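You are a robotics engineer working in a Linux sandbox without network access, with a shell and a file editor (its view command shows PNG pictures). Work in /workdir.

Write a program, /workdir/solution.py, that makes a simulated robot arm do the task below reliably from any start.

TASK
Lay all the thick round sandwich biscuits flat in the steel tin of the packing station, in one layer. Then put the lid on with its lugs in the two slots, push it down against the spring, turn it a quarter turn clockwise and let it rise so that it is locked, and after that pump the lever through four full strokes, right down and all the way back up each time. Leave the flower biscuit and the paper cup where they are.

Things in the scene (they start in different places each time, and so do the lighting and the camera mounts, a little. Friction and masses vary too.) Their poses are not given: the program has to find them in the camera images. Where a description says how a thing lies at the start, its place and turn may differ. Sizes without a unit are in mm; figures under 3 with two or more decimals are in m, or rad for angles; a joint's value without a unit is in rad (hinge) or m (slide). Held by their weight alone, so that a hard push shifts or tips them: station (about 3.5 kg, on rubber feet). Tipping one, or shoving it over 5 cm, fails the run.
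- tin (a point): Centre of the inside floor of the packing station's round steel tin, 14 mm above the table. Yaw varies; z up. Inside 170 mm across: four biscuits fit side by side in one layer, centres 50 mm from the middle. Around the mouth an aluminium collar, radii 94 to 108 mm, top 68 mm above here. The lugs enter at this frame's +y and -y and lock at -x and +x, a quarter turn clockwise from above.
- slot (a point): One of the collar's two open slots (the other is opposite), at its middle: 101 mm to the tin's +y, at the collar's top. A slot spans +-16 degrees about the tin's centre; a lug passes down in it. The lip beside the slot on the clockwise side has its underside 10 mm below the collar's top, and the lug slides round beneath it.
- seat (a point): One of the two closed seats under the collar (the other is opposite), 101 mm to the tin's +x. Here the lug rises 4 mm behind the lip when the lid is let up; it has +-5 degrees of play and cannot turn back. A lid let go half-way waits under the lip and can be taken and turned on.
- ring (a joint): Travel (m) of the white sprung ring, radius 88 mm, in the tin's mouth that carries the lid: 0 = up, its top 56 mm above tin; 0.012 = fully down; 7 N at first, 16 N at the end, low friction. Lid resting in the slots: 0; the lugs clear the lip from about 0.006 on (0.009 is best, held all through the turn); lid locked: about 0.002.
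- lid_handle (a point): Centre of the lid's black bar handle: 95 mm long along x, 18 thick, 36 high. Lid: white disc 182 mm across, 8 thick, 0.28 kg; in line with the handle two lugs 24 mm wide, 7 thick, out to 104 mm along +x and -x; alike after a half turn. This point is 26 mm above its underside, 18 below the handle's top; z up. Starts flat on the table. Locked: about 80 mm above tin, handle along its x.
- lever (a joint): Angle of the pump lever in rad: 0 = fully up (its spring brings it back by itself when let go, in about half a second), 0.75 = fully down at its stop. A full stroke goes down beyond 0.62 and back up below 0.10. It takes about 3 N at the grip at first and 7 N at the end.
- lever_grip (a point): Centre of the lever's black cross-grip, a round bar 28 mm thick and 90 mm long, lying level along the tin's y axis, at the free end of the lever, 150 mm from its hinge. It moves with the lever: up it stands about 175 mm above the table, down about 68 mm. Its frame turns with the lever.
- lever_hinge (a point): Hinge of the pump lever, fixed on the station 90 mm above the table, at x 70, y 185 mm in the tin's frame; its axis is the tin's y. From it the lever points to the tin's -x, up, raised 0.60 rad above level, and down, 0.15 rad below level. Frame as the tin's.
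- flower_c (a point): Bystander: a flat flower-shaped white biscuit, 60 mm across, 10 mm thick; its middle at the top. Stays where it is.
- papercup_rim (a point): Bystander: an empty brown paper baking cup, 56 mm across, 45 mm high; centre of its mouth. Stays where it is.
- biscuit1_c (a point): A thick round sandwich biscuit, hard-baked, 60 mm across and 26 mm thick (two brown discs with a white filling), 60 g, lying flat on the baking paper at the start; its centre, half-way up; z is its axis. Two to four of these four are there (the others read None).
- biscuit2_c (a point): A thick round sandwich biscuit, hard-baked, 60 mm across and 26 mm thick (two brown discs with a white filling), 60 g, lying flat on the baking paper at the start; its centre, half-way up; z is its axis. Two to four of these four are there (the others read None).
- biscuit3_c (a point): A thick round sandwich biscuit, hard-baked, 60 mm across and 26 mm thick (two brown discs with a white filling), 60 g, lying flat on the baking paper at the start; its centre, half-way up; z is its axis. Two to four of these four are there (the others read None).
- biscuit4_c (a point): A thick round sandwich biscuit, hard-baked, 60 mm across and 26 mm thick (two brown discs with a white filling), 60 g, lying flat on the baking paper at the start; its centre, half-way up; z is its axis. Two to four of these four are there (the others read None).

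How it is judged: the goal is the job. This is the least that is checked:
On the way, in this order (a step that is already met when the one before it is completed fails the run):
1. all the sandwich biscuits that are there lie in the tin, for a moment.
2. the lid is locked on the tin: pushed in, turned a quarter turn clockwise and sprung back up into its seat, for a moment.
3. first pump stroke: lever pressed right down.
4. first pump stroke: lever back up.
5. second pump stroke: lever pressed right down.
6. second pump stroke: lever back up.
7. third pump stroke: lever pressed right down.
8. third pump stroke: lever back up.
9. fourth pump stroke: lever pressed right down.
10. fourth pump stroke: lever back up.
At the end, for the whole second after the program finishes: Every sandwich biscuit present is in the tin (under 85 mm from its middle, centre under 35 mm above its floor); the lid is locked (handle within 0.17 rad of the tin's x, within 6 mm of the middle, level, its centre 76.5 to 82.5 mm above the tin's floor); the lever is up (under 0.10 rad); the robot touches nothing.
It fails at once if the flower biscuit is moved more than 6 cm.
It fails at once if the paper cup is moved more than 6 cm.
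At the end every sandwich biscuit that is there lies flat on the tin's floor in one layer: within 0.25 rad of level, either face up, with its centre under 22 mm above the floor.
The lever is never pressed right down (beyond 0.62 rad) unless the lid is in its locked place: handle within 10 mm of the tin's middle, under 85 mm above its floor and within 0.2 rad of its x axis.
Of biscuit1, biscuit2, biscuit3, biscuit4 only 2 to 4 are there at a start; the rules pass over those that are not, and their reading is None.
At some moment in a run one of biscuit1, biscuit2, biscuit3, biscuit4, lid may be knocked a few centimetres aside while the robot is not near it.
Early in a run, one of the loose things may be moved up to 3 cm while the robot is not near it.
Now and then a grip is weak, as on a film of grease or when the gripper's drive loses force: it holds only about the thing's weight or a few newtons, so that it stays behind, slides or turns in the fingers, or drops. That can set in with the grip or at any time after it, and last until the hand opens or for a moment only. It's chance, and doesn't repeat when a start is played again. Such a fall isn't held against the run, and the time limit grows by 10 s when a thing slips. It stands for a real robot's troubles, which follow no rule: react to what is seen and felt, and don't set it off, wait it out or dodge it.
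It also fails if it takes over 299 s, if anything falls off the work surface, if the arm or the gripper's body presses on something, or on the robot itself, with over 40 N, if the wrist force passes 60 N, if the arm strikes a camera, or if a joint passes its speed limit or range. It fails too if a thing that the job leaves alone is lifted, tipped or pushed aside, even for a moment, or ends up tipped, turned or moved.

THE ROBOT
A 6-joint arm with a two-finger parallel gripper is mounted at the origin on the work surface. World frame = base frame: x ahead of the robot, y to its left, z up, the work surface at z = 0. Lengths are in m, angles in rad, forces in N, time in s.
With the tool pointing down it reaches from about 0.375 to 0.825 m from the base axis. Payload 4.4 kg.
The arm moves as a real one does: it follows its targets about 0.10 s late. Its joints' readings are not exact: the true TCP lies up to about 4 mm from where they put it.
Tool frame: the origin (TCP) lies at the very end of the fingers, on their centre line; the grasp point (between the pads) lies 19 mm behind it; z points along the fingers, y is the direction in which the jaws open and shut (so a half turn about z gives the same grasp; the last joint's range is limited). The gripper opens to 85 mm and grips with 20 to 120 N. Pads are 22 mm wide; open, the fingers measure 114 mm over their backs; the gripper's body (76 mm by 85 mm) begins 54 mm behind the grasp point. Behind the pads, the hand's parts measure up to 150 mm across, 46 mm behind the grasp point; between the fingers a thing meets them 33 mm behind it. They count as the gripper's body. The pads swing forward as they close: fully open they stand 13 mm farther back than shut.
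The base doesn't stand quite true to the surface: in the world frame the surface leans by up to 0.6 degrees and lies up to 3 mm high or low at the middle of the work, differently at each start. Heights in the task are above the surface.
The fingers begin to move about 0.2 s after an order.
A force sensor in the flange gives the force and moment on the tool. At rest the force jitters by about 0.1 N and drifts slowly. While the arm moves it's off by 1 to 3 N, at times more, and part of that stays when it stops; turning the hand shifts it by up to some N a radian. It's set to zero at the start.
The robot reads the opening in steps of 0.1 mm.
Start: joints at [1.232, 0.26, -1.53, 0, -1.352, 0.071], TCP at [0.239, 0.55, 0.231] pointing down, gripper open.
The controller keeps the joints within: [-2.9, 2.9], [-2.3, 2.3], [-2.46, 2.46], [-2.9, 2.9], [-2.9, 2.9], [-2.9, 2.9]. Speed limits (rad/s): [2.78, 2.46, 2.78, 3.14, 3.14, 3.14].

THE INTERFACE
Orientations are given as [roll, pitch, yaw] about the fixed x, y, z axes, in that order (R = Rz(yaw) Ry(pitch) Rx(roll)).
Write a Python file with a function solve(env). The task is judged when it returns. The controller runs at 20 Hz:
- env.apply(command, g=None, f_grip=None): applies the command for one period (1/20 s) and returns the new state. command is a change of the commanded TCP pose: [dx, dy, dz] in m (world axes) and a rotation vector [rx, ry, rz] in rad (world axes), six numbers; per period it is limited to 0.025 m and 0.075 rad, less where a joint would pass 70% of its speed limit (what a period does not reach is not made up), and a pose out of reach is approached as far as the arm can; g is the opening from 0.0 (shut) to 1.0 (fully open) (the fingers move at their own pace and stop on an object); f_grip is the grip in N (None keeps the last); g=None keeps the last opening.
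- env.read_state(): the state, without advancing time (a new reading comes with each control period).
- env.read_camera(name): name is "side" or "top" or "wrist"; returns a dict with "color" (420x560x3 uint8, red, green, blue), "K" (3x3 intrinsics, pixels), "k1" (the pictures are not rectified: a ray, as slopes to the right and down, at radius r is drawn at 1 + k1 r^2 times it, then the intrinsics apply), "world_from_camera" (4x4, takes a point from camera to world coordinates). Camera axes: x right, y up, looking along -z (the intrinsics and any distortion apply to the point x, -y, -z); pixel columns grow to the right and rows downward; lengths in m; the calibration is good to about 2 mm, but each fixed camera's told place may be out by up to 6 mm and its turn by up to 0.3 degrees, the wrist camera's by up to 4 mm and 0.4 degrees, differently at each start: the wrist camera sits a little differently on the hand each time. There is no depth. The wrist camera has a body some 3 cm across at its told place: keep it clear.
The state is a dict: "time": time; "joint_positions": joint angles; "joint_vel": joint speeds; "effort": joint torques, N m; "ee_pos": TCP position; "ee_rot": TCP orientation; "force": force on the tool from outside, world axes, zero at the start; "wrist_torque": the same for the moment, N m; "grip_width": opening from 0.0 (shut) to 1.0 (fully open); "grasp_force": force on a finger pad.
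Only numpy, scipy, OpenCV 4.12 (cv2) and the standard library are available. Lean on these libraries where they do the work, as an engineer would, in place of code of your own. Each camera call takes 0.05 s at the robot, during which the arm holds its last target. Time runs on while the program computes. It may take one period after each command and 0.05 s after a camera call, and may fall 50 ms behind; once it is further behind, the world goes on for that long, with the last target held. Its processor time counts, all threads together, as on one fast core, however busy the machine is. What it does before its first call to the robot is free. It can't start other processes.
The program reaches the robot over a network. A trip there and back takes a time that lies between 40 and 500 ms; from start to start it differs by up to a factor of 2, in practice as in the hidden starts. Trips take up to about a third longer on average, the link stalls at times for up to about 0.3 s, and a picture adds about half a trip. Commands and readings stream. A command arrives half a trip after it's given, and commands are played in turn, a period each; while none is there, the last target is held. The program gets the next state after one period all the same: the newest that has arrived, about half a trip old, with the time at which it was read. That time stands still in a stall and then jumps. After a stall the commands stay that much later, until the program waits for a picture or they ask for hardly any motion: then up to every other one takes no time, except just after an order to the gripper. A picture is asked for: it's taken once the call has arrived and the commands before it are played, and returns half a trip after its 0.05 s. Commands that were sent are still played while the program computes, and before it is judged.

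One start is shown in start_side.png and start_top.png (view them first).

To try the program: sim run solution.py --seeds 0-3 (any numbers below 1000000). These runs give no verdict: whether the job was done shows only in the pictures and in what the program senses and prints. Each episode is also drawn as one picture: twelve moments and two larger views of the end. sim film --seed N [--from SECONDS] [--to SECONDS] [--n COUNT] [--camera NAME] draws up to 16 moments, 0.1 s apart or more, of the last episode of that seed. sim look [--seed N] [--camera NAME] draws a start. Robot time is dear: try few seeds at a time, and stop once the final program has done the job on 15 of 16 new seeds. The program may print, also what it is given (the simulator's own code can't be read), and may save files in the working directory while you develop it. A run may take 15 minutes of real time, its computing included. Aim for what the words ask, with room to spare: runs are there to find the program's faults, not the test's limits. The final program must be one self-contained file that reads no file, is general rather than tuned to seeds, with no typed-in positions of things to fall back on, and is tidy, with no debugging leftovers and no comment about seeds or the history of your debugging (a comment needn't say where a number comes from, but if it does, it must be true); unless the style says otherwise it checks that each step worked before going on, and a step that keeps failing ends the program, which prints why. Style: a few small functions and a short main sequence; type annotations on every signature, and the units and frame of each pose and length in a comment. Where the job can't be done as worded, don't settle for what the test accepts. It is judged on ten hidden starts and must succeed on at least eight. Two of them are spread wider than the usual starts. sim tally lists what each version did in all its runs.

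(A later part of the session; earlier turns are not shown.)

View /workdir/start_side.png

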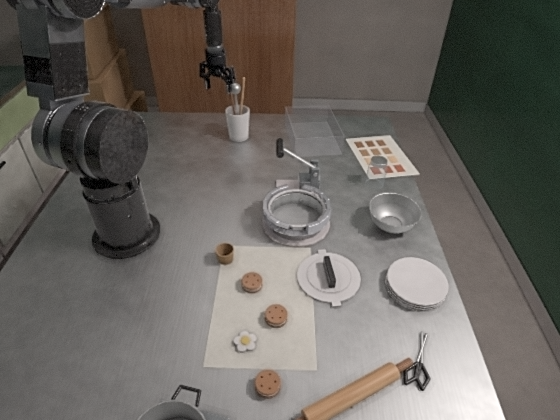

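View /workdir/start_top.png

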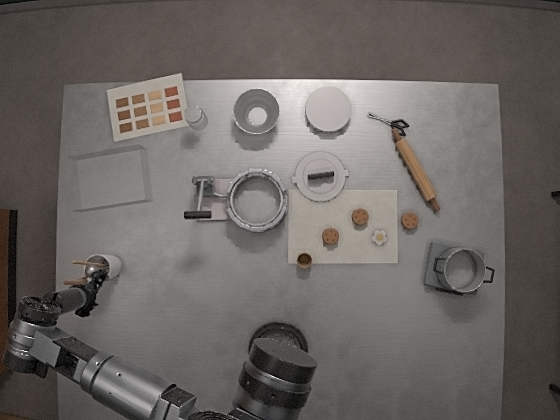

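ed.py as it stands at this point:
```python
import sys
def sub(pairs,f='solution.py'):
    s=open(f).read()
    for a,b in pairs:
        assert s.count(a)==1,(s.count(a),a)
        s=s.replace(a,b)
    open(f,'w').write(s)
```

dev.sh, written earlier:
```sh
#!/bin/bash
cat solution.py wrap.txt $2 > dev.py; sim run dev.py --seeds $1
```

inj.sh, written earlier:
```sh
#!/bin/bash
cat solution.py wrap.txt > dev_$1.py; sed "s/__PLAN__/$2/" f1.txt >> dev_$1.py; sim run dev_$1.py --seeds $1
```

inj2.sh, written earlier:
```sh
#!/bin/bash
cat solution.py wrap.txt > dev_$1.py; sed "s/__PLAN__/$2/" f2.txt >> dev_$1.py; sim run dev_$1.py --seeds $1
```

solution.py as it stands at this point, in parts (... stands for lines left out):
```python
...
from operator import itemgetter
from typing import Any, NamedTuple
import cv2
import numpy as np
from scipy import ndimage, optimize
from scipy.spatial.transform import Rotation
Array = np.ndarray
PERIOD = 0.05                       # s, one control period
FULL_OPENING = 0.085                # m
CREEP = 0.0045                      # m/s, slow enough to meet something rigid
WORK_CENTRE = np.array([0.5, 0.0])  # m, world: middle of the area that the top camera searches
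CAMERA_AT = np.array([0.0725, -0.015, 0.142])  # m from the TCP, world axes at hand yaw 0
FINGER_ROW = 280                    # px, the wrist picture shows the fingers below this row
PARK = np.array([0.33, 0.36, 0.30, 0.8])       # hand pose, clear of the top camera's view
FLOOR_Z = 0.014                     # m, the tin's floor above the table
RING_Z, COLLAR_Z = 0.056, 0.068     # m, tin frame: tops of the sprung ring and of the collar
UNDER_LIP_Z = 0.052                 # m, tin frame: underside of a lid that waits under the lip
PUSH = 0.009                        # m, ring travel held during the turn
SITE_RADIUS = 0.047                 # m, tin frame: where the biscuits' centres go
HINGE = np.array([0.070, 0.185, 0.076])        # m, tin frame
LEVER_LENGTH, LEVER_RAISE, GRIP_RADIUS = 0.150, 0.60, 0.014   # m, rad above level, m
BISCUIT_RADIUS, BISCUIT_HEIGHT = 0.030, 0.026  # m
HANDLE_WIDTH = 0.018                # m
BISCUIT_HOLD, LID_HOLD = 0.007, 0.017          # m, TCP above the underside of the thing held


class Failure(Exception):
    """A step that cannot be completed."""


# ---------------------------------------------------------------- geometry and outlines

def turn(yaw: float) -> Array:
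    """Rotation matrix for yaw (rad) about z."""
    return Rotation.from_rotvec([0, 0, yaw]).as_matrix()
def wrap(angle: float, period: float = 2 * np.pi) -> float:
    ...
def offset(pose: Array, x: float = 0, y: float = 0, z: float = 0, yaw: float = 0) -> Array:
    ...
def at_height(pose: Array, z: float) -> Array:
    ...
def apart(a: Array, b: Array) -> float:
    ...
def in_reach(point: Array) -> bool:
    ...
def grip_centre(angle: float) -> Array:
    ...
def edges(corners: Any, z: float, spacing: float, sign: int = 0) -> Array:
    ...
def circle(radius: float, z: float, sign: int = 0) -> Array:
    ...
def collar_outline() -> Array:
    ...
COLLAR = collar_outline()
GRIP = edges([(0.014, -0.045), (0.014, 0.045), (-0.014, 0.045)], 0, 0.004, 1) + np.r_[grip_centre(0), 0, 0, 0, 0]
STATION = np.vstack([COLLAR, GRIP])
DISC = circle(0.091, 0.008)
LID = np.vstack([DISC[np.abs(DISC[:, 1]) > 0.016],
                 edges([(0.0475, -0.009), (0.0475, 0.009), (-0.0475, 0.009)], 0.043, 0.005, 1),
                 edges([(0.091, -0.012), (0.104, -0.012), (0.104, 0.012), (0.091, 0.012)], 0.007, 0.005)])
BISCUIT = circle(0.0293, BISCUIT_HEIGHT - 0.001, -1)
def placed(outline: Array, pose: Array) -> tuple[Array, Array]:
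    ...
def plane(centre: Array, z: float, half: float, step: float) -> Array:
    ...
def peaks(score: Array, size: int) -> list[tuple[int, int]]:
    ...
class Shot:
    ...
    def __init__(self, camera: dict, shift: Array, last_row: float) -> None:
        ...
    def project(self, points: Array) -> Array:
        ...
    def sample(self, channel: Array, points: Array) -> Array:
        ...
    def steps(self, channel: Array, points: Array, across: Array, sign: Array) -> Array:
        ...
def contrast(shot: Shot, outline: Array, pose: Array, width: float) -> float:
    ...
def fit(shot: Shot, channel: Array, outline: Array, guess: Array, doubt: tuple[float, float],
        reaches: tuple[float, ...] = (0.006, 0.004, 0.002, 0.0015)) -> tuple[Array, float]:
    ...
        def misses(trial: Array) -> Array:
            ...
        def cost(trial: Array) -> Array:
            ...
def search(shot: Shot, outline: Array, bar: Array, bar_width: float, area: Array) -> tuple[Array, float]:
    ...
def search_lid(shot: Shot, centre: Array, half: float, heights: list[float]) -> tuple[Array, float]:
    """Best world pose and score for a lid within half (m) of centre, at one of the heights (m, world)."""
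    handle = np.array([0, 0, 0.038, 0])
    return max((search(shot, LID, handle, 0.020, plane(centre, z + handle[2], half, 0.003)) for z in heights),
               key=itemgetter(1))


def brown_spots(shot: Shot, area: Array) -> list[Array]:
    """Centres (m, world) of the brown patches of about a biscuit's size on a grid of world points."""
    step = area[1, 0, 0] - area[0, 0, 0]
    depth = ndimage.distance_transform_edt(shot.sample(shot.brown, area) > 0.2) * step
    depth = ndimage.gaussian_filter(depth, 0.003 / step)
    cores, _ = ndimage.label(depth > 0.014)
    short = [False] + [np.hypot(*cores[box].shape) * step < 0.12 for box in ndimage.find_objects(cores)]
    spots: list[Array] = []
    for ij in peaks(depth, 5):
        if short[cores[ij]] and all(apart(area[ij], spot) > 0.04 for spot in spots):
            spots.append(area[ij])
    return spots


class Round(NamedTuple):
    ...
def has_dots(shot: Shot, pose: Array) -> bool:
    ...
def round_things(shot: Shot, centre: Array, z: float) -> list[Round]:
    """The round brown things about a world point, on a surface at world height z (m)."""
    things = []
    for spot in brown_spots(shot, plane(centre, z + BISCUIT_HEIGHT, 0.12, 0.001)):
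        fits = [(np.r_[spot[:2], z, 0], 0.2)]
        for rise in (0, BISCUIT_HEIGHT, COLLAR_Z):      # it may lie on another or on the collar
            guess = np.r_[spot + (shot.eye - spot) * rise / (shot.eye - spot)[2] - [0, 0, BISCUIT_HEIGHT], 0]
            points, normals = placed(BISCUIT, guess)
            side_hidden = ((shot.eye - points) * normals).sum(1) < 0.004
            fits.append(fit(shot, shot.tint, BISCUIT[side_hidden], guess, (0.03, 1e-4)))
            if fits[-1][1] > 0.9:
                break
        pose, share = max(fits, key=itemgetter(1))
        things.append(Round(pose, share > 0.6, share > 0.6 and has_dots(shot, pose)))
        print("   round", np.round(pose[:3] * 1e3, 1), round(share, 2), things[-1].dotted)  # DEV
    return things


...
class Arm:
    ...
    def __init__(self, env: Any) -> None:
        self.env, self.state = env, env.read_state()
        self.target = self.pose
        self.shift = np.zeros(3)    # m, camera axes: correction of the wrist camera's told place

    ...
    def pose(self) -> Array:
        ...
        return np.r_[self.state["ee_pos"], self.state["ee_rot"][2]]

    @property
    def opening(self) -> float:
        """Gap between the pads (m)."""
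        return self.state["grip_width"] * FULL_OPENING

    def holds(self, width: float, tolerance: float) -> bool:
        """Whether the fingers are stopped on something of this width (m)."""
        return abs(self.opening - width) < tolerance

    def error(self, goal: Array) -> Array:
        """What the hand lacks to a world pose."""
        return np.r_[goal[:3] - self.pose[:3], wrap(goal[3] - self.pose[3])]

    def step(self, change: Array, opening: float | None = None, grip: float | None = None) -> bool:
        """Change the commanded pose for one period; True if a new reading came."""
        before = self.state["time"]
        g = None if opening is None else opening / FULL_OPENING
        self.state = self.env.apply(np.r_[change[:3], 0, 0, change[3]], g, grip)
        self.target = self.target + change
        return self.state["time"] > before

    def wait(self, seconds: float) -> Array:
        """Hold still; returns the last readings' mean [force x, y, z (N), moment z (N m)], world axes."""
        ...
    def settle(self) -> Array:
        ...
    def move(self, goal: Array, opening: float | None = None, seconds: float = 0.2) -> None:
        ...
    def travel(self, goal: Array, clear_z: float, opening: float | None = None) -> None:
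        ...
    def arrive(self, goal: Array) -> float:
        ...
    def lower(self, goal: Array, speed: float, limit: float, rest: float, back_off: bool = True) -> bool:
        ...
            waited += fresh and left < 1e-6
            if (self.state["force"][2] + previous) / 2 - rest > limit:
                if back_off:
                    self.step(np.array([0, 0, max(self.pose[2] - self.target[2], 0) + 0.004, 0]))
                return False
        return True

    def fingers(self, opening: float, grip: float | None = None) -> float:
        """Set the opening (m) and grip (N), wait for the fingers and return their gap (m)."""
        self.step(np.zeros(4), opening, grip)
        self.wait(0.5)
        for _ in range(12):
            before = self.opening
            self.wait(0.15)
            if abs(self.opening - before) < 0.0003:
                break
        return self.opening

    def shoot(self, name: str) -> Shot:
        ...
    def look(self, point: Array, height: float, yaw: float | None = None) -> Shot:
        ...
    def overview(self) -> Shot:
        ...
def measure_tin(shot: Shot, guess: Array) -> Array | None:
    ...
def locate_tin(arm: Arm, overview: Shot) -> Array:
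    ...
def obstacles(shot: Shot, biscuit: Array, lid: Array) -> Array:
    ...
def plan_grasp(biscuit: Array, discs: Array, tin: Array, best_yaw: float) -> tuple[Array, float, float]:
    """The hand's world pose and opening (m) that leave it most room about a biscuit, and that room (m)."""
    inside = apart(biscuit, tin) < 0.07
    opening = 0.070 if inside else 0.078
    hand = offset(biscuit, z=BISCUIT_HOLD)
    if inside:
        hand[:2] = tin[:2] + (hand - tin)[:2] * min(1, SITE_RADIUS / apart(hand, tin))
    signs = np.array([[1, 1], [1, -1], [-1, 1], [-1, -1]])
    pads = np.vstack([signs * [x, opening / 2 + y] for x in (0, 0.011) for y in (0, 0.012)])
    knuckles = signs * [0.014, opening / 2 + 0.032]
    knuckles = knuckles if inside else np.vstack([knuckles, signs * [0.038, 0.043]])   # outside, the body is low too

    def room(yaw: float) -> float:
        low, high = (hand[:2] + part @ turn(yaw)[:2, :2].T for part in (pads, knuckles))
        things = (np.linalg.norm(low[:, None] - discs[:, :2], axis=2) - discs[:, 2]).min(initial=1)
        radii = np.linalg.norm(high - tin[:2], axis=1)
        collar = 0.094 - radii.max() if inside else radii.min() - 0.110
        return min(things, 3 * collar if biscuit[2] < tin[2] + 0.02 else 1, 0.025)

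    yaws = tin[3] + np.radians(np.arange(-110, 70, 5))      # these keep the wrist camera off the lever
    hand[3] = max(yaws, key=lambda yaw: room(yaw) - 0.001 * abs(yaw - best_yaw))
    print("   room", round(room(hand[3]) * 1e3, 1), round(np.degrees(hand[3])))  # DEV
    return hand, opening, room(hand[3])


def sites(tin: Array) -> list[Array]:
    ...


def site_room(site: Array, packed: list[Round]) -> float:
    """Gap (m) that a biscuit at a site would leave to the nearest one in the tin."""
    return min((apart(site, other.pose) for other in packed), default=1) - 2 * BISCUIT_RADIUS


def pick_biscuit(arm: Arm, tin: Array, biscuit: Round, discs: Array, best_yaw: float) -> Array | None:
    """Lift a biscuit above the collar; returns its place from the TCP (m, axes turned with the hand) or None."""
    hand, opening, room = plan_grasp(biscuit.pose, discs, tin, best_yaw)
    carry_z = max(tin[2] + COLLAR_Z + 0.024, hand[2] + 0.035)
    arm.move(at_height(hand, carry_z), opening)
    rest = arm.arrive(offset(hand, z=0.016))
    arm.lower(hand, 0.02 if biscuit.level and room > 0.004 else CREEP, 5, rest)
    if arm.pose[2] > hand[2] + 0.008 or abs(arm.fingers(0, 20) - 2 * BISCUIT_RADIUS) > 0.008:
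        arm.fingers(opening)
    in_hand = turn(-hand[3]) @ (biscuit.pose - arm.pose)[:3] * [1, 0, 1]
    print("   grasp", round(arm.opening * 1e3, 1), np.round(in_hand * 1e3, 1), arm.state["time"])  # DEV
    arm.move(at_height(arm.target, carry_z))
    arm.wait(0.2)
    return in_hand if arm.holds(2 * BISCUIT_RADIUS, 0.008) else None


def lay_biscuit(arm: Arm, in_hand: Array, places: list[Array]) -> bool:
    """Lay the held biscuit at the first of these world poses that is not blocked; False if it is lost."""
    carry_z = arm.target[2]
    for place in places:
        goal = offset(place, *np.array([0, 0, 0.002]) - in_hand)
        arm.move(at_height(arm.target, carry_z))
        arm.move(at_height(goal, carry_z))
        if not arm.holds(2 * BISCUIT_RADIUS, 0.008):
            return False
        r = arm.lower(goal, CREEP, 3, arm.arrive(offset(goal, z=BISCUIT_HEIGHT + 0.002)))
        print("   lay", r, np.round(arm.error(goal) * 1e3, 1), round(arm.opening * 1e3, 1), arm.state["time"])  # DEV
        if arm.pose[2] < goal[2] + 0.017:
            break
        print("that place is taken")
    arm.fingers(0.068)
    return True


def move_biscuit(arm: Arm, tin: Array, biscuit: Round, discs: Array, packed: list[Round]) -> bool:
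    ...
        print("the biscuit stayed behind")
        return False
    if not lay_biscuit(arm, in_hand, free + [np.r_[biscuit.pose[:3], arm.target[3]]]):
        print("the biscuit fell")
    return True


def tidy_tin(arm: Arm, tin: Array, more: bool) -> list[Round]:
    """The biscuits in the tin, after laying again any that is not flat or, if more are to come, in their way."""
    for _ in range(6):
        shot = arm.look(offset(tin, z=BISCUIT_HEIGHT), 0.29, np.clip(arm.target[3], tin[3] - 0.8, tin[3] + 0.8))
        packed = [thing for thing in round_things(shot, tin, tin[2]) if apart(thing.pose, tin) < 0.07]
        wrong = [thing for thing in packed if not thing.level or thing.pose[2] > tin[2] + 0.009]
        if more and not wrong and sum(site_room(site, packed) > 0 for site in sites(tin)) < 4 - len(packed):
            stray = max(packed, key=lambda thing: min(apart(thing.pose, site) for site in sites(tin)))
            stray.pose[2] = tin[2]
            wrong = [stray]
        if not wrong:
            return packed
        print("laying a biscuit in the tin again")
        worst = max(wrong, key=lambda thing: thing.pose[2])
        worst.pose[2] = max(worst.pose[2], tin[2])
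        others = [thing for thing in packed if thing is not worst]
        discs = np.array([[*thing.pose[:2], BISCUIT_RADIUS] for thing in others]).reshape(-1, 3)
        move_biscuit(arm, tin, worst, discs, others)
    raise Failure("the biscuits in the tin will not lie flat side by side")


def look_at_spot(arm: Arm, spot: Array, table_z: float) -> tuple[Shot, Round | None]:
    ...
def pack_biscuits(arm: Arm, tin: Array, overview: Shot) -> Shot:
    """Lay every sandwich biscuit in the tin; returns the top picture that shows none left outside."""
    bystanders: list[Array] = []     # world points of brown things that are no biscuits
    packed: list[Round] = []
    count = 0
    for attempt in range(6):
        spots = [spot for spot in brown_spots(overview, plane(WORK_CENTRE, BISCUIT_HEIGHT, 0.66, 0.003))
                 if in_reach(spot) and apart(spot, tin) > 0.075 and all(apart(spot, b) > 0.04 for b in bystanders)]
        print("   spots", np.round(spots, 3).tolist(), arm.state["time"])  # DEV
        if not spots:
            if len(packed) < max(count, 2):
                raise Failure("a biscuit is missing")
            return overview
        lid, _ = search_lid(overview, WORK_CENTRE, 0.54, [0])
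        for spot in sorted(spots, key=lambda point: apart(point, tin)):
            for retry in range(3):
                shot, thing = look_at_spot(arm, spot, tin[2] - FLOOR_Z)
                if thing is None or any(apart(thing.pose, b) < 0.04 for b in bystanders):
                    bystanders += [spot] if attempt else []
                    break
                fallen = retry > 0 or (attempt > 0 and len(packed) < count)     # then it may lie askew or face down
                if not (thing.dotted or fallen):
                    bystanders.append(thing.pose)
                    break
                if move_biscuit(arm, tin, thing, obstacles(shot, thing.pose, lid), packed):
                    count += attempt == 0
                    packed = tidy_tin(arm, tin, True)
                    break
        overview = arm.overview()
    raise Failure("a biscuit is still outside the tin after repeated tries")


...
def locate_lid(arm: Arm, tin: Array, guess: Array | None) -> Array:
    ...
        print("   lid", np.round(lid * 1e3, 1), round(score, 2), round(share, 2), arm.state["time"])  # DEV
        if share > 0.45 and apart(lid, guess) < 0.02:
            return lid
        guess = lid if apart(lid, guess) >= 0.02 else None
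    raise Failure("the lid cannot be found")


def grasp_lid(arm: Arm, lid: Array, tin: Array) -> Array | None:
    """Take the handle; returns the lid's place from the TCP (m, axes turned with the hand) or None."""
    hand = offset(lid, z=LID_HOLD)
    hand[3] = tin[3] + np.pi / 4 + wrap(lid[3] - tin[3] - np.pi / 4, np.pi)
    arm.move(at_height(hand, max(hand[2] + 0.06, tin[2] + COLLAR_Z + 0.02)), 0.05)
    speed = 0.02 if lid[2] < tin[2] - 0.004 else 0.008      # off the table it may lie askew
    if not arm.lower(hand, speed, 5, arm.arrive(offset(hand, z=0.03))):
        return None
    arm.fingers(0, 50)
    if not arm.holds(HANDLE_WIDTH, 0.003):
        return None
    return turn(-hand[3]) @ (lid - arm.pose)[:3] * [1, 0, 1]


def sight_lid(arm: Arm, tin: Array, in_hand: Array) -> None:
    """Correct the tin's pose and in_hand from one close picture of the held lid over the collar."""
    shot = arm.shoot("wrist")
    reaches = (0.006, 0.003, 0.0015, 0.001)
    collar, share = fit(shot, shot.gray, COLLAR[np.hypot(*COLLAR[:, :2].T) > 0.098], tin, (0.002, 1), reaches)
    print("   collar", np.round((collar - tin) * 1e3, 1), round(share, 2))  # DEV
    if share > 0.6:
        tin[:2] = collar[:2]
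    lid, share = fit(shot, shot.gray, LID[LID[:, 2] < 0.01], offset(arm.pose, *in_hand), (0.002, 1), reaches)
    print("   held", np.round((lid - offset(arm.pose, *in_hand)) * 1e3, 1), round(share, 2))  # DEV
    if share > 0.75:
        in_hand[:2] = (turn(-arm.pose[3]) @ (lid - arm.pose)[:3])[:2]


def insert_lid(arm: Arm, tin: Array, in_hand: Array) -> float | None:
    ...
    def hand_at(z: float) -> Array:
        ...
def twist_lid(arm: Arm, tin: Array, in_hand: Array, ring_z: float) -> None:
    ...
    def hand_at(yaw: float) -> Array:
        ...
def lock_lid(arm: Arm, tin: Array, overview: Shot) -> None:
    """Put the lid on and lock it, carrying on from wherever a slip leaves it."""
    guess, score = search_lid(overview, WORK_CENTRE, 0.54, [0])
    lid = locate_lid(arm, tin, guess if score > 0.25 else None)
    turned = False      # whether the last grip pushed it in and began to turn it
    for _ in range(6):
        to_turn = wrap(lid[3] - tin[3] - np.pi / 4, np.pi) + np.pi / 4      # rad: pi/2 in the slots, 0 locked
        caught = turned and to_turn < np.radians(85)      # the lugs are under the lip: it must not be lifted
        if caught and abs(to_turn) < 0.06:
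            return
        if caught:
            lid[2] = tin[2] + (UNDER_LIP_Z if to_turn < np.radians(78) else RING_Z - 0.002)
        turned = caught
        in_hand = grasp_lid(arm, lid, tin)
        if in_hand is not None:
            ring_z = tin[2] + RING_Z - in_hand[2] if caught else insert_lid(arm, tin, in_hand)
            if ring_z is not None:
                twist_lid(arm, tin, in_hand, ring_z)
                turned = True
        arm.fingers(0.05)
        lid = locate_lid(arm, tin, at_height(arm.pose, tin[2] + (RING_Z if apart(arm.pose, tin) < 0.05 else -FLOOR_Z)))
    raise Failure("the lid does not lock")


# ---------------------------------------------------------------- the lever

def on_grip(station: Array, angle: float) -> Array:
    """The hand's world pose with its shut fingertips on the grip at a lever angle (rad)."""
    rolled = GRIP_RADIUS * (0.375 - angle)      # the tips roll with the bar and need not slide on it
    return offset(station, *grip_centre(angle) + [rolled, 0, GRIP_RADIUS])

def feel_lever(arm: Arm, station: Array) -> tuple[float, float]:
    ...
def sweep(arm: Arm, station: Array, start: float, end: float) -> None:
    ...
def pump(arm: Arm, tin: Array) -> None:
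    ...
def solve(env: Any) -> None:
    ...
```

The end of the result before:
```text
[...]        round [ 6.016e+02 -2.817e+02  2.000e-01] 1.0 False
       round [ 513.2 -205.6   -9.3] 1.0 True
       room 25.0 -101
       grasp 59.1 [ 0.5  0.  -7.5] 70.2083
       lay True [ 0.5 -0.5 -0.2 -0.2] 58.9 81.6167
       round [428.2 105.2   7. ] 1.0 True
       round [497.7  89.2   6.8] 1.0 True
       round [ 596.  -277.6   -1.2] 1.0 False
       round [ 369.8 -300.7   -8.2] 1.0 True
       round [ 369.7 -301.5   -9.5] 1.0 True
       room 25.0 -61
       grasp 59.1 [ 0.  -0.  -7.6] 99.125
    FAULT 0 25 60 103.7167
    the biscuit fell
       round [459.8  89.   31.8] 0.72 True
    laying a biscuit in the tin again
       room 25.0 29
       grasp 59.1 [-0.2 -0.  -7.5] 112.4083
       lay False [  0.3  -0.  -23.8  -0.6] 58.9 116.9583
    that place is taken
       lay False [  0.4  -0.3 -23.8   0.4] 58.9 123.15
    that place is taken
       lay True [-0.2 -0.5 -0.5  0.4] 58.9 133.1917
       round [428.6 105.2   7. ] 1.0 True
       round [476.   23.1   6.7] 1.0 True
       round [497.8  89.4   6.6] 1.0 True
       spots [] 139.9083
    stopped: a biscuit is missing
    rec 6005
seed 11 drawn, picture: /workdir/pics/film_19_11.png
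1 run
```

```bash
cd /workdir; python3 - <<'E'
import pickle,cv2,numpy as np
P=pickle.load(open('data/r_6005.pkl','rb'))['pics']; Q=pickle.load(open('data/r_9086.pkl','rb'))['pics']
i=[j for j,p in enumerate(P) if p['state']['time']>104][0]
cv2.imwrite('m.png',np.vstack([np.hstack([p['color'][...,::-1] for p in r]) for r in ([P[4],P[i],P[-1]],[Q[4],Q[5],P[-2]])]))
E
sim film --seed 11 --from 25 --to 28 --n 12 --camera side
```

View /workdir/m.png

```text
picture: /workdir/pics/part_2_11.png
```

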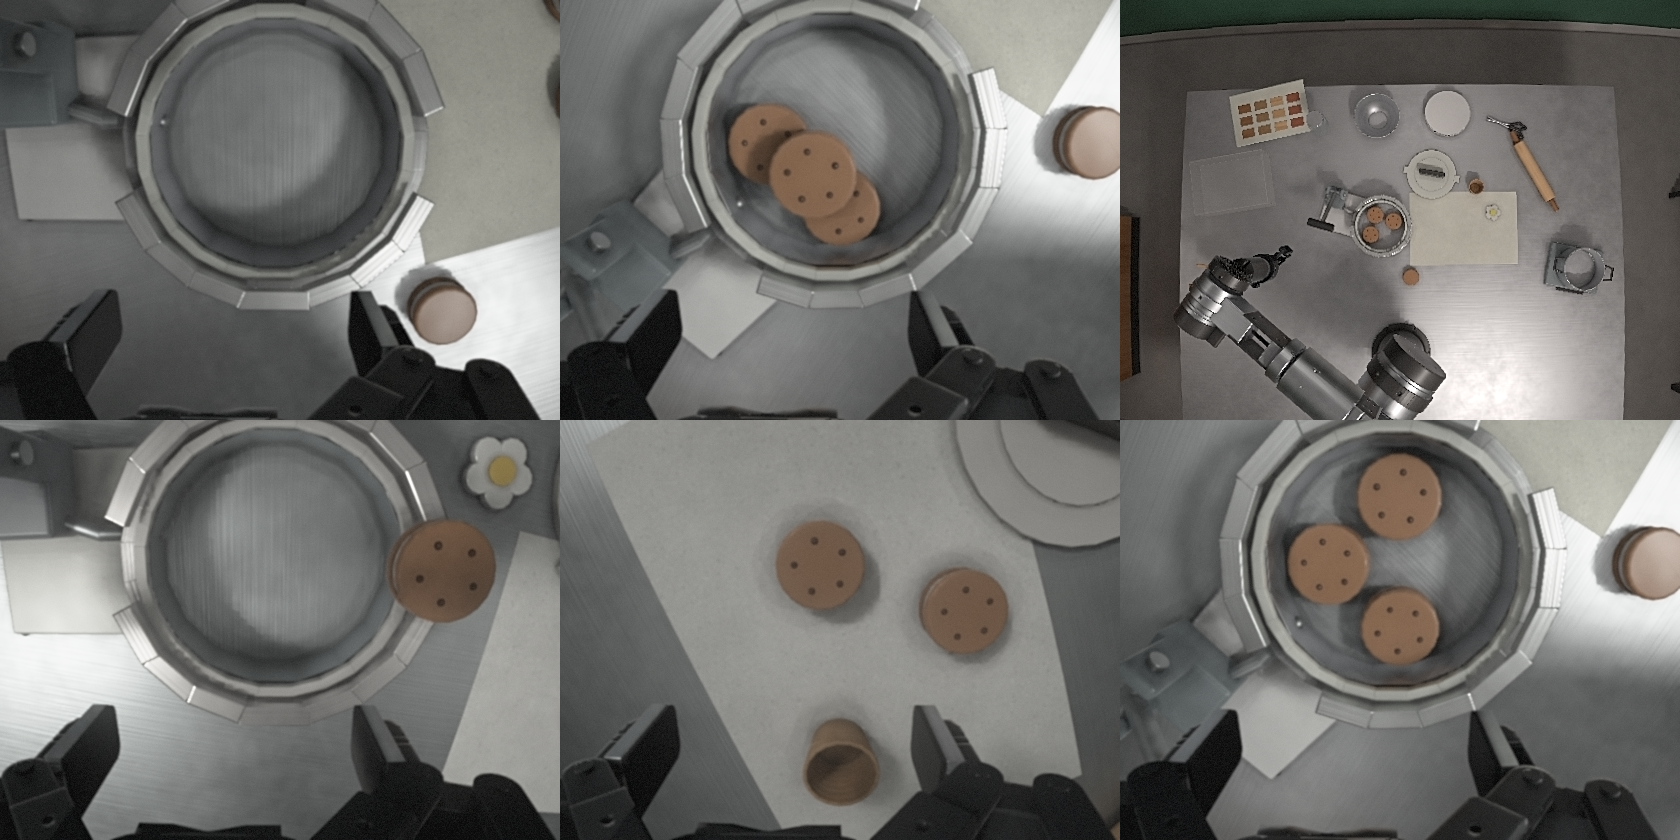

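```bash
cd /workdir; python3 - <<'E'
import pickle,glob,numpy as np
S=[p['state'] for f in glob.glob('data/r_*') for p in pickle.load(open(f,'rb'))['pics']]
q=np.array([s['joint_positions'] for s in S]); p=np.array([s['ee_pos'] for s in S]); r=p[:,0]*np.cos(q[:,0])+p[:,1]*np.sin(q[:,0])
B=lambda a,b:np.c_[np.sin(a),np.cos(a),np.sin(a-b),np.cos(a-b),np.ones_like(a)]
cr=np.linalg.lstsq(B(q[:,1],q[:,2]),r,rcond=None)[0]; cz=np.linalg.lstsq(B(q[:,1],q[:,2]),p[:,2],rcond=None)[0]
print(cr.round(3),cz.round(3),np.abs(B(q[:,1],q[:,2])@cr-r).max())
a,b=[x.ravel() for x in np.meshgrid(np.linspace(-1,1.8,600),np.linspace(-2.46,-.3,600))]; R=B(a,b)@cr; Z=B(a,b)@cz
for z in (0,.1,.15,.2,.3): m=abs(Z-z)<.003; print(z,R[m].min().round(3),R[m].max().round(3))
E
cat > new.py <<'E'
def pick_biscuit(arm: Arm, tin: Array, biscuit: Round, discs: Array, best_yaw: float) -> Array:
    """Lift a biscuit above the collar; returns its place from the TCP (m, axes turned with the hand)."""
    hand, opening, room = plan_grasp(biscuit.pose, discs, tin, best_yaw)
    carry_z = max(tin[2] + COLLAR_Z + 0.024, hand[2] + 0.035)
    arm.move(at_height(hand, carry_z), opening)
    rest = arm.arrive(offset(hand, z=0.016))
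    arm.lower(hand, 0.02 if biscuit.level and room > 0.004 else CREEP, 5, rest)
    if arm.pose[2] > hand[2] + 0.008:
        raise Slip("the fingers have landed on something")
    arm.grasp(2 * BISCUIT_RADIUS, 20)
    in_hand = turn(-hand[3]) @ (biscuit.pose - arm.pose)[:3] * [1, 0, 1]
    print("   grasp", round(arm.opening * 1e3, 1), np.round(in_hand * 1e3, 1), arm.state["time"])  # DEV
    arm.move(at_height(arm.target, carry_z))
    return in_hand


def lay_biscuit(arm: Arm, in_hand: Array, places: list[Array]) -> None:
    """Lower the held biscuit to just above the first of these world poses that is not blocked."""
    carry_z = arm.target[2]
    for place in places:
        goal = offset(place, *np.array([0, 0, 0.002]) - in_hand)
        arm.travel(at_height(goal, carry_z), carry_z)
        r = arm.lower(goal, CREEP, 3, arm.arrive(offset(goal, z=BISCUIT_HEIGHT + 0.002)))
        print("   lay", r, np.round(arm.error(goal) * 1e3, 1), round(arm.opening * 1e3, 1), arm.state["time"])  # DEV
        if arm.pose[2] < goal[2] + 0.017:
            return
        print("that place is taken")


def move_biscuit(arm: Arm, tin: Array, biscuit: Round, discs: Array, packed: list[Round]) -> bool:
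    """Take a biscuit to a free site in the tin, or else put it back; False if it is left where it was."""
    ranked = sorted(sites(tin), key=lambda site: -min(site_room(site, packed), 0.002))
    free = ranked[:1] + [site for site in ranked[1:] if site_room(site, packed) > 0]
    try:
        in_hand = pick_biscuit(arm, tin, biscuit, discs, free[0][3])
        lay_biscuit(arm, in_hand, free + [np.r_[biscuit.pose[:3], arm.target[3]]])
    except Slip as slip:
        print(f"biscuit: {slip}")
    arm.fingers(0.068)
    return apart(arm.target, biscuit.pose) > 0.04


E
cat > new2.py <<'E'
def grasp_lid(arm: Arm, lid: Array, tin: Array) -> Array:
    """Take the handle; returns the lid's place from the TCP (m, axes turned with the hand)."""
    hand = offset(lid, z=LID_HOLD)
    hand[3] = tin[3] + np.pi / 4 + wrap(lid[3] - tin[3] - np.pi / 4, np.pi)
    arm.move(at_height(hand, max(hand[2] + 0.06, tin[2] + COLLAR_Z + 0.02)), 0.05)
    speed = 0.02 if lid[2] < tin[2] - 0.004 else 0.008      # off the table it may lie askew
    if not arm.lower(hand, speed, 5, arm.arrive(offset(hand, z=0.03))) and arm.pose[2] > hand[2] + 0.012:
        raise Slip("the fingers have landed on something")
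    arm.grasp(HANDLE_WIDTH, 50)
    return turn(-hand[3]) @ (lid - arm.pose)[:3] * [1, 0, 1]


def sight_lid(arm: Arm, tin: Array, in_hand: Array) -> None:
    """Correct the tin's pose and in_hand from one close picture of the held lid over the collar."""
    arm.settle()
    shot = arm.shoot("wrist")
    reaches = (0.006, 0.003, 0.0015, 0.001)
    collar, share = fit(shot, shot.gray, COLLAR[np.hypot(*COLLAR[:, :2].T) > 0.098], tin, (0.002, 1), reaches)
    print("   collar", np.round((collar - tin) * 1e3, 1), round(share, 2))  # DEV
    if share > 0.65:
        tin[:2] = collar[:2]
    lid, share = fit(shot, shot.gray, LID[LID[:, 2] < 0.01], offset(arm.pose, *in_hand), (0.002, 1), reaches)
    print("   held", np.round((lid - offset(arm.pose, *in_hand)) * 1e3, 1), round(share, 2))  # DEV
    if share > 0.75:
        in_hand[:2] = (turn(-arm.pose[3]) @ (lid - arm.pose)[:3])[:2]


def insert_lid(arm: Arm, tin: Array, in_hand: Array) -> float:
    """Lower the held lid through the slots onto the ring; returns the TCP's world height there (m)."""
    def hand_at(z: float) -> Array:
        return offset(offset(tin, z=z, yaw=np.pi / 2), *-in_hand)

    carry_z = max(hand_at(COLLAR_Z + 0.024)[2], arm.target[2] + 0.02)
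    arm.travel(at_height(hand_at(0), carry_z), carry_z)
    sight_lid(arm, tin, in_hand)
    rest = arm.arrive(hand_at(COLLAR_Z + 0.006))
    if not arm.lower(hand_at(RING_Z + 0.005), CREEP, 3, rest):
        raise Slip("it touches down too high")
    if arm.lower(hand_at(RING_Z - 0.006), 0.006, 3, rest, back_off=False):
        raise Slip("the ring is not felt")
    print("   ring", np.round(arm.error(hand_at(RING_Z)) * 1e3, 1))  # DEV
    return arm.pose[2]


def twist_lid(arm: Arm, tin: Array, in_hand: Array, ring_z: float) -> None:
    """Push the held lid in, turn it clockwise to the seat and let it rise.

    ring_z: the TCP's world height (m) with the lid on the unpressed ring.
    """
    def hand_at(yaw: float) -> Array:
        return offset(np.r_[tin[:2], ring_z - PUSH, yaw], *-in_hand[:2])

    start, end, rest = arm.target[3], tin[3], arm.state["force"][2]
    pushed = arm.lower(hand_at(start), 0.006, 18, rest)
    sag = np.array([0, 0, min(arm.error(hand_at(start))[2], 0), 0])     # what the arm yields to the spring
    if not (pushed and arm.lower(hand_at(start) + sag, 0.006, 18, rest)):
        raise Slip("it does not go down")
    load = arm.wait(0.1)
    print("   pushed", np.round(arm.error(hand_at(start)) * 1e3, 1), np.round(load, 2))  # DEV
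    for yaw in np.linspace(start, end, int(abs(end - start) / (0.4 * PERIOD)) + 2):
        arm.step(hand_at(yaw) + sag - arm.target)
        if abs(arm.state["wrist_torque"][2] - load[3]) > 1.0:
            arm.move(np.r_[arm.target[:3], arm.pose[3]])
            raise Slip("it jams")
    arm.settle()
    print("   turned", np.round(arm.error(hand_at(end)) * 1e3, 1), np.round(arm.wait(0.1) - load, 2), arm.opening)  # DEV
    arm.move(offset(arm.target, z=0.003))


def lock_lid(arm: Arm, tin: Array, overview: Shot) -> None:
    """Put the lid on and lock it, carrying on from wherever a slip leaves it."""
    guess, score = search_lid(overview, WORK_CENTRE, 0.54, [0])
    lid = locate_lid(arm, tin, guess if score > 0.25 else None)
    sunk = False        # it was felt to rest on the ring and has not been lifted since
    for _ in range(7):
        to_turn = wrap(lid[3] - tin[3] - np.pi / 4, np.pi) + np.pi / 4      # rad: pi/2 in the slots, 0 locked
        sunk = sunk and to_turn < np.radians(85)                            # with its lugs under the lip
        if sunk and abs(to_turn) < 0.06:
            return
        if sunk:
            lid[2] = tin[2] + (UNDER_LIP_Z if to_turn < np.radians(78) else RING_Z - 0.002)
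        try:
            in_hand = grasp_lid(arm, lid, tin)
            ring_z = tin[2] + RING_Z - in_hand[2] if sunk else insert_lid(arm, tin, in_hand)
            sunk = True
            twist_lid(arm, tin, in_hand, ring_z)
        except Slip as slip:
            print(f"lid: {slip}")
        arm.fingers(0.05)
        lid = locate_lid(arm, tin, at_height(arm.pose, tin[2] + (RING_Z if apart(arm.pose, tin) < 0.1 else -FLOOR_Z)))
    raise Failure("the lid does not lock")


E
python3 - <<'E'
from ed import sub
s=open('solution.py').read()
s=s[:s.index('def pick_biscuit(')]+open('new.py').read()+s[s.index('def tidy_tin('):]
s=s[:s.index('def grasp_lid(')]+open('new2.py').read()+s[s.index('# ---------------------------------------------------------------- the lever'):]
open('solution.py','w').write(s)
sub([('''    """A step that cannot be completed."""
''','''    """A step that cannot be completed: the program ends."""


class Slip(Exception):
    """A mishap with the thing in hand: let go, look again and carry on."""
'''),
('''    def holds(self, width: float, tolerance: float) -> bool:
        """Whether the fingers are stopped on something of this width (m)."""
        return abs(self.opening - width) < tolerance

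''',''),
('''        self.target = self.pose
''','''        self.target = self.pose
        self.held = 0.0             # m, width of the thing in hand, 0 if none
'''),
('''        self.target = self.target + change
''','''        self.target = self.target + change
        if self.held and abs(self.opening / self.held - 1) > 0.17:
            self.held = 0.0
            raise Slip("the grip is lost")
'''),
('''    def fingers(self, opening: float, grip: float | None = None) -> float:
        """Set the opening (m) and grip (N), wait for the fingers and return their gap (m)."""
''','''    def fingers(self, opening: float, grip: float | None = None) -> None:
        """Set the opening (m) and grip (N) and wait for the fingers."""
        self.held = 0.0
'''),
('''        return self.opening

    def shoot''','''
    def grasp(self, width: float, grip: float) -> None:
        """Close on a thing of this width (m) with a grip (N); from now on its loss raises Slip."""
        self.fingers(0, grip)
        self.held = width
        self.step(np.zeros(4))

    def shoot'''),
('def brown_spots(shot: Shot, area: Array) -> list[Array]:\n    """Centres (m, world) of the brown patches of about a biscuit\'s size on a grid of world points."""',
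 'def brown_spots(shot: Shot, area: Array, longest: float = np.inf) -> list[Array]:\n    """Centres (m, world) of the brown patches on a grid of world points that could hold a biscuit.\n\n    A patch whose core is longer than `longest` (m) is passed over.\n    """'),
('* step < 0.12 for','* step < longest for'),('BISCUIT_HEIGHT, 0.66, 0.003))','BISCUIT_HEIGHT, 0.66, 0.003), 0.12)'),
('''        packed = [thing for thing in round_things(shot, tin, tin[2]) if apart(thing.pose, tin) < 0.07]
''','''        packed = [thing for thing in round_things(shot, tin, tin[2])        # those on the collar count too
                  if apart(thing.pose, tin) < (0.12 if thing.pose[2] > tin[2] + 0.035 else 0.085)]
'''),
('plane(centre, z + BISCUIT_HEIGHT, 0.12, 0.001)','plane(centre, z + BISCUIT_HEIGHT, 0.17, 0.0015)'),
('    inside = apart(biscuit, tin) < 0.07\n','    inside = apart(biscuit, tin) < 0.085 and biscuit[2] < tin[2] + 0.035\n'),
])
E
```

```text
[0.377 0.001 0.503 0.003 0.01 ] [ 0.     0.376  0.     0.514 -0.02 ] 0.0027853174147388637
0 0.325 0.88
0.1 0.3 0.873
0.15 0.274 0.864
0.2 0.235 0.854
0.3 0.183 0.823
```

```bash
cd /workdir; sed -i 's/np.radians(78) else RING_Z - 0.002/np.radians(79) else RING_Z - 0.001/' solution.py
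sed -i 's/; return False$//' f2.txt
cat > f3.txt <<'E'
_tw=twist_lid; _n=[0]
def twist_lid(a,t,h,z):
    _n[0]+=1
    if _n[0]==1: print('FAULT shallow push'); z+=.007
    _tw(a,t,h,z)
def pack_biscuits(a,t,o): return o
E
./inj2.sh 9 "{1:(0,-97,85),3:(30,-85,85),5:(0,20,50)}" > o5.txt &
./inj.sh 3 "['B and k==1 and d<.3 and h>.06','Ld and h>.09 and d<.12','Ld and d<.01 and h<.07 and y<.9']" > o3.txt &
./dev.sh 13 f3.txt > o4.txt; wait; cat o3.txt o5.txt o4.txt
```

```text
seed 3: ran (219.58 s, 3.67 s of it while the program computed)
  peaks (forces smoothed over 0.04 s; joint_speed as a share of its limit): {'wrist_N': 24.37, 'joint_speed': 0.51}
  printed:
       station [490.1 164.   14.2  51.9] 0.85
       tin [486.2 168.9   9.3  57.8] 0.82
       tin [487.9 167.5   9.5  65.9] 0.89
       spots [[0.41, -0.396, 0.026], [0.527, -0.102, 0.026], [0.494, -0.231, 0.026]] 9.4167
       round [525.8 -95.9  -5.3] 1.0 True
       room 25.0 49
       grasp 58.9 [-0.5 -0.  -7.6] 19.8333
    FAULT B and k==1 and d<.3 and h>.06 20.6
       lay True [-0.5  0.1 -0.6 -0.2] 68.8 30.8833
       round [ 488.2 -223.6   -1.5] 1.0 False
       round [ 409.5 -390.1   -7.1] 1.0 True
       room 25.0 49
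       grasp 58.9 [-0.1 -0.  -7.5] 43.525
       lay True [-0.3 -0.2 -0.6  0.8] 58.8 56.1833
       round [518.  203.7  10.4] 1.0 True
       spots [[0.503, -0.117, 0.026]] 61.4833
       round [ 502.  -110.    -5.5] 1.0 True
       room 25.0 -16
       grasp 58.9 [ 0.1 -0.  -7.5] 72.025
       lay True [ 0.3  0.4 -0.1  0.1] 58.8 83.125
       round [449.7 196.5  12.6] 1.0 True
       round [517.3 203.5  11.5] 1.0 True
       spots [] 89.0833
       lid [ 622.8 -149.8   -4.1 1038.8] 0.79 0.81 93.2417
    FAULT Ld and h>.09 and d<.12 101.6
    lid: the grip is lost
       tin [486.6 167.7  10.6  60.3] 0.76
       lid [ 489.7  158.9   77.  1597.3] 0.49 0.68 104.9167
       collar [ 0.8 -0.2  0.6 -4.3] 0.87
       held [ 3.2  0.5 -5.3 12.6] 0.72
    lid: it touches down too high
       tin [485.9 167.4   9.7  55.4] 0.78
       lid [  488.6   172.4    72.4 -1517.4] 0.6 0.76 120.875
       collar [2.3 0.3 0.3 6.7] 0.75
       held [ 3.   1.   1.3 12.9] 0.67
       ring [-0.7 -0.3 -4.7  0.2]
       pushed [-0.4 -0.2 -0.6  0.2] [-2.39 -0.58  8.41 -0.03]
    lid: it jams
       tin [487.5 167.4  10.1  53.1] 0.88
       lid [ 486.9  164.9   61.2 1475. ] 0.79 0.79 142.375
       pushed [-0.8  0.6 -0.6 -1. ] [-3.53 -1.03 11.    0.  ]
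    FAULT Ld and d<.01 and h<.07 and y<.9 155.0
    lid: the grip is lost
       tin [487.5 167.2  10.4  56. ] 0.88
       lid [488.5 166.4  61.1 816.1] 0.66 0.82 158.3417
       pushed [-2.   0.  -0.1  2.1] [ 1.92  0.96 11.58  0.05]
       turned [-1.9 -0.  -0.1  1.3] [-1.35 -2.23  0.22  0.26] 0.01705573770491803
       tin [487.5 167.2  10.7  54.1] 0.89
       lid [491.6 167.2  69.3  73.7] 0.54 0.65 175.9333
       stroke 0.7 6.8 [-0.4 -1.3 -3.1 -0.1]
       stroke 0.2 7.5 [-0.8 -1.2 -3.5 -0.7]
       stroke 0.2 6.9 [-0.4 -1.4 -3.  -0.1]
       stroke 0.2 7.0 [-0.6 -1.2 -3.1 -0.5]
    done
    rec 5400
seed 3 drawn, picture: /workdir/pics/film_22_3.png
1 run
seed 9: stopped at 75.65 s: the force at the wrist passed 60 N (75.65 s, 0.72 s of it while the program computed)
  peaks (forces smoothed over 0.04 s; joint_speed as a share of its limit): {'wrist_N': 60.87, 'joint_speed': 0.53}
  printed:
       station [533.  164.7  13.9 149.4] 0.81
       tin [526.6 164.1   8.5 176.1] 0.89
       tin [523.3 161.2   9.  172.7] 0.85
       spots [[0.485, -0.471, 0.026], [0.527, -0.24, 0.026], [0.446, -0.174, 0.026], [0.458, -0.027, 0.026], [0.404, -0.315, 0.026]] 9.8667
       round [449.4 -28.8  -4.1] 1.0 True
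       room 25.0 55
       grasp 59.1 [-0.5  0.  -7.6] 20.5833
    FAULT 0 -97 85 23.9833
       round [541.7  66.   76.9] 1.0 True
    laying a biscuit in the tin again
       room 25.0 55
       grasp 58.9 [-0.1  0.  -7.6] 31.975
       lay True [-0.1 -0.3 -0.5  0.2] 58.8 42.275
       round [552.1 202.3   8.2] 0.99 True
       round [ 518.6 -242.    -4.9] 1.0 True
       round [ 435.8 -175.1   -4.3] 1.0 True
       room 25.0 -35
       grasp 59.1 [-0.  -0.  -7.6] 55.1917
    FAULT 30 -85 85 58.8333
       round [552.  202.3   8.4] 1.0 True
       round [ 517.7 -241.4   -3.7] 1.0 True
       room 25.0 -25
       grasp 58.9 [-0.1 -0.  -7.6] 71.8667
    rec 9086
seed 9 drawn, picture: /workdir/pics/film_21_9.png
1 run
seed 13: ran (117.37 s, 2.16 s of it while the program computed)
  peaks (forces smoothed over 0.04 s; joint_speed as a share of its limit): {'wrist_N': 15.22, 'joint_speed': 0.49}
  printed:
       station [ 527.9  154.8   14.1 -147.7] 0.88
       tin [ 517.9  149.5   11.  -135. ] 0.94
       tin [ 512.6  146.9   11.9 -135.8] 0.92
       lid [ 646.4  -78.5   -3.7 -570.8] 0.83 0.86 14.875
       collar [-1.  -0.5  2.6 -9.6] 0.83
       held [-0.4 -0.6  0.8  2.8] 0.93
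       ring [-0.8 -0.5 -2.  -0.5]
    FAULT shallow push
       pushed [-0.4  0.  -0.6  0.3] [ 1.72  0.64  5.55 -0.14]
    lid: it jams
       tin [ 515.1  148.3   12.1 -146.4] 0.96
       lid [  515.1   148.7    70.2 -1844.2] 0.86 0.86 39.2833
       pushed [-0.8 -0.8 -0.2  0.2] [-1.080e+00 -7.100e-01  1.072e+01  1.000e-02]
       turned [-1.  -0.6 -0.2 -4.3] [ 4.51  3.59 -0.28  0.05] 0.017181147540983606
       tin [ 515.2  148.2   11.7 -146.7] 0.93
       lid [ 515.9  148.4   68.  2756.4] 0.39 0.6 57.9667
       pushed [-1.1 -0.3  0.5 -0.8] [ 8.36 13.38  7.07  1.01]
       turned [-1.  -0.1  0.5  5.2] [ -5.17 -10.57  -0.67  -1.32] 0.017306557377049184
       tin [ 515.1  148.2   11.8 -146.7] 0.95
       lid [ 516.2  147.8   67.6 2981.8] 0.44 0.84 73.7417
       stroke 1.8 6.6 [-1.2 -1.4 -4.2 -0.8]
       stroke -0.0 7.8 [-0.7 -1.6 -4.4 -0.3]
       stroke -0.1 6.8 [-0.7 -1.6 -4.4 -0.3]
       stroke -0.0 7.2 [-1.  -1.3 -4.4 -0.9]
    done
    rec 873
seed 13 drawn, picture: /workdir/pics/film_23_13.png
1 run
```

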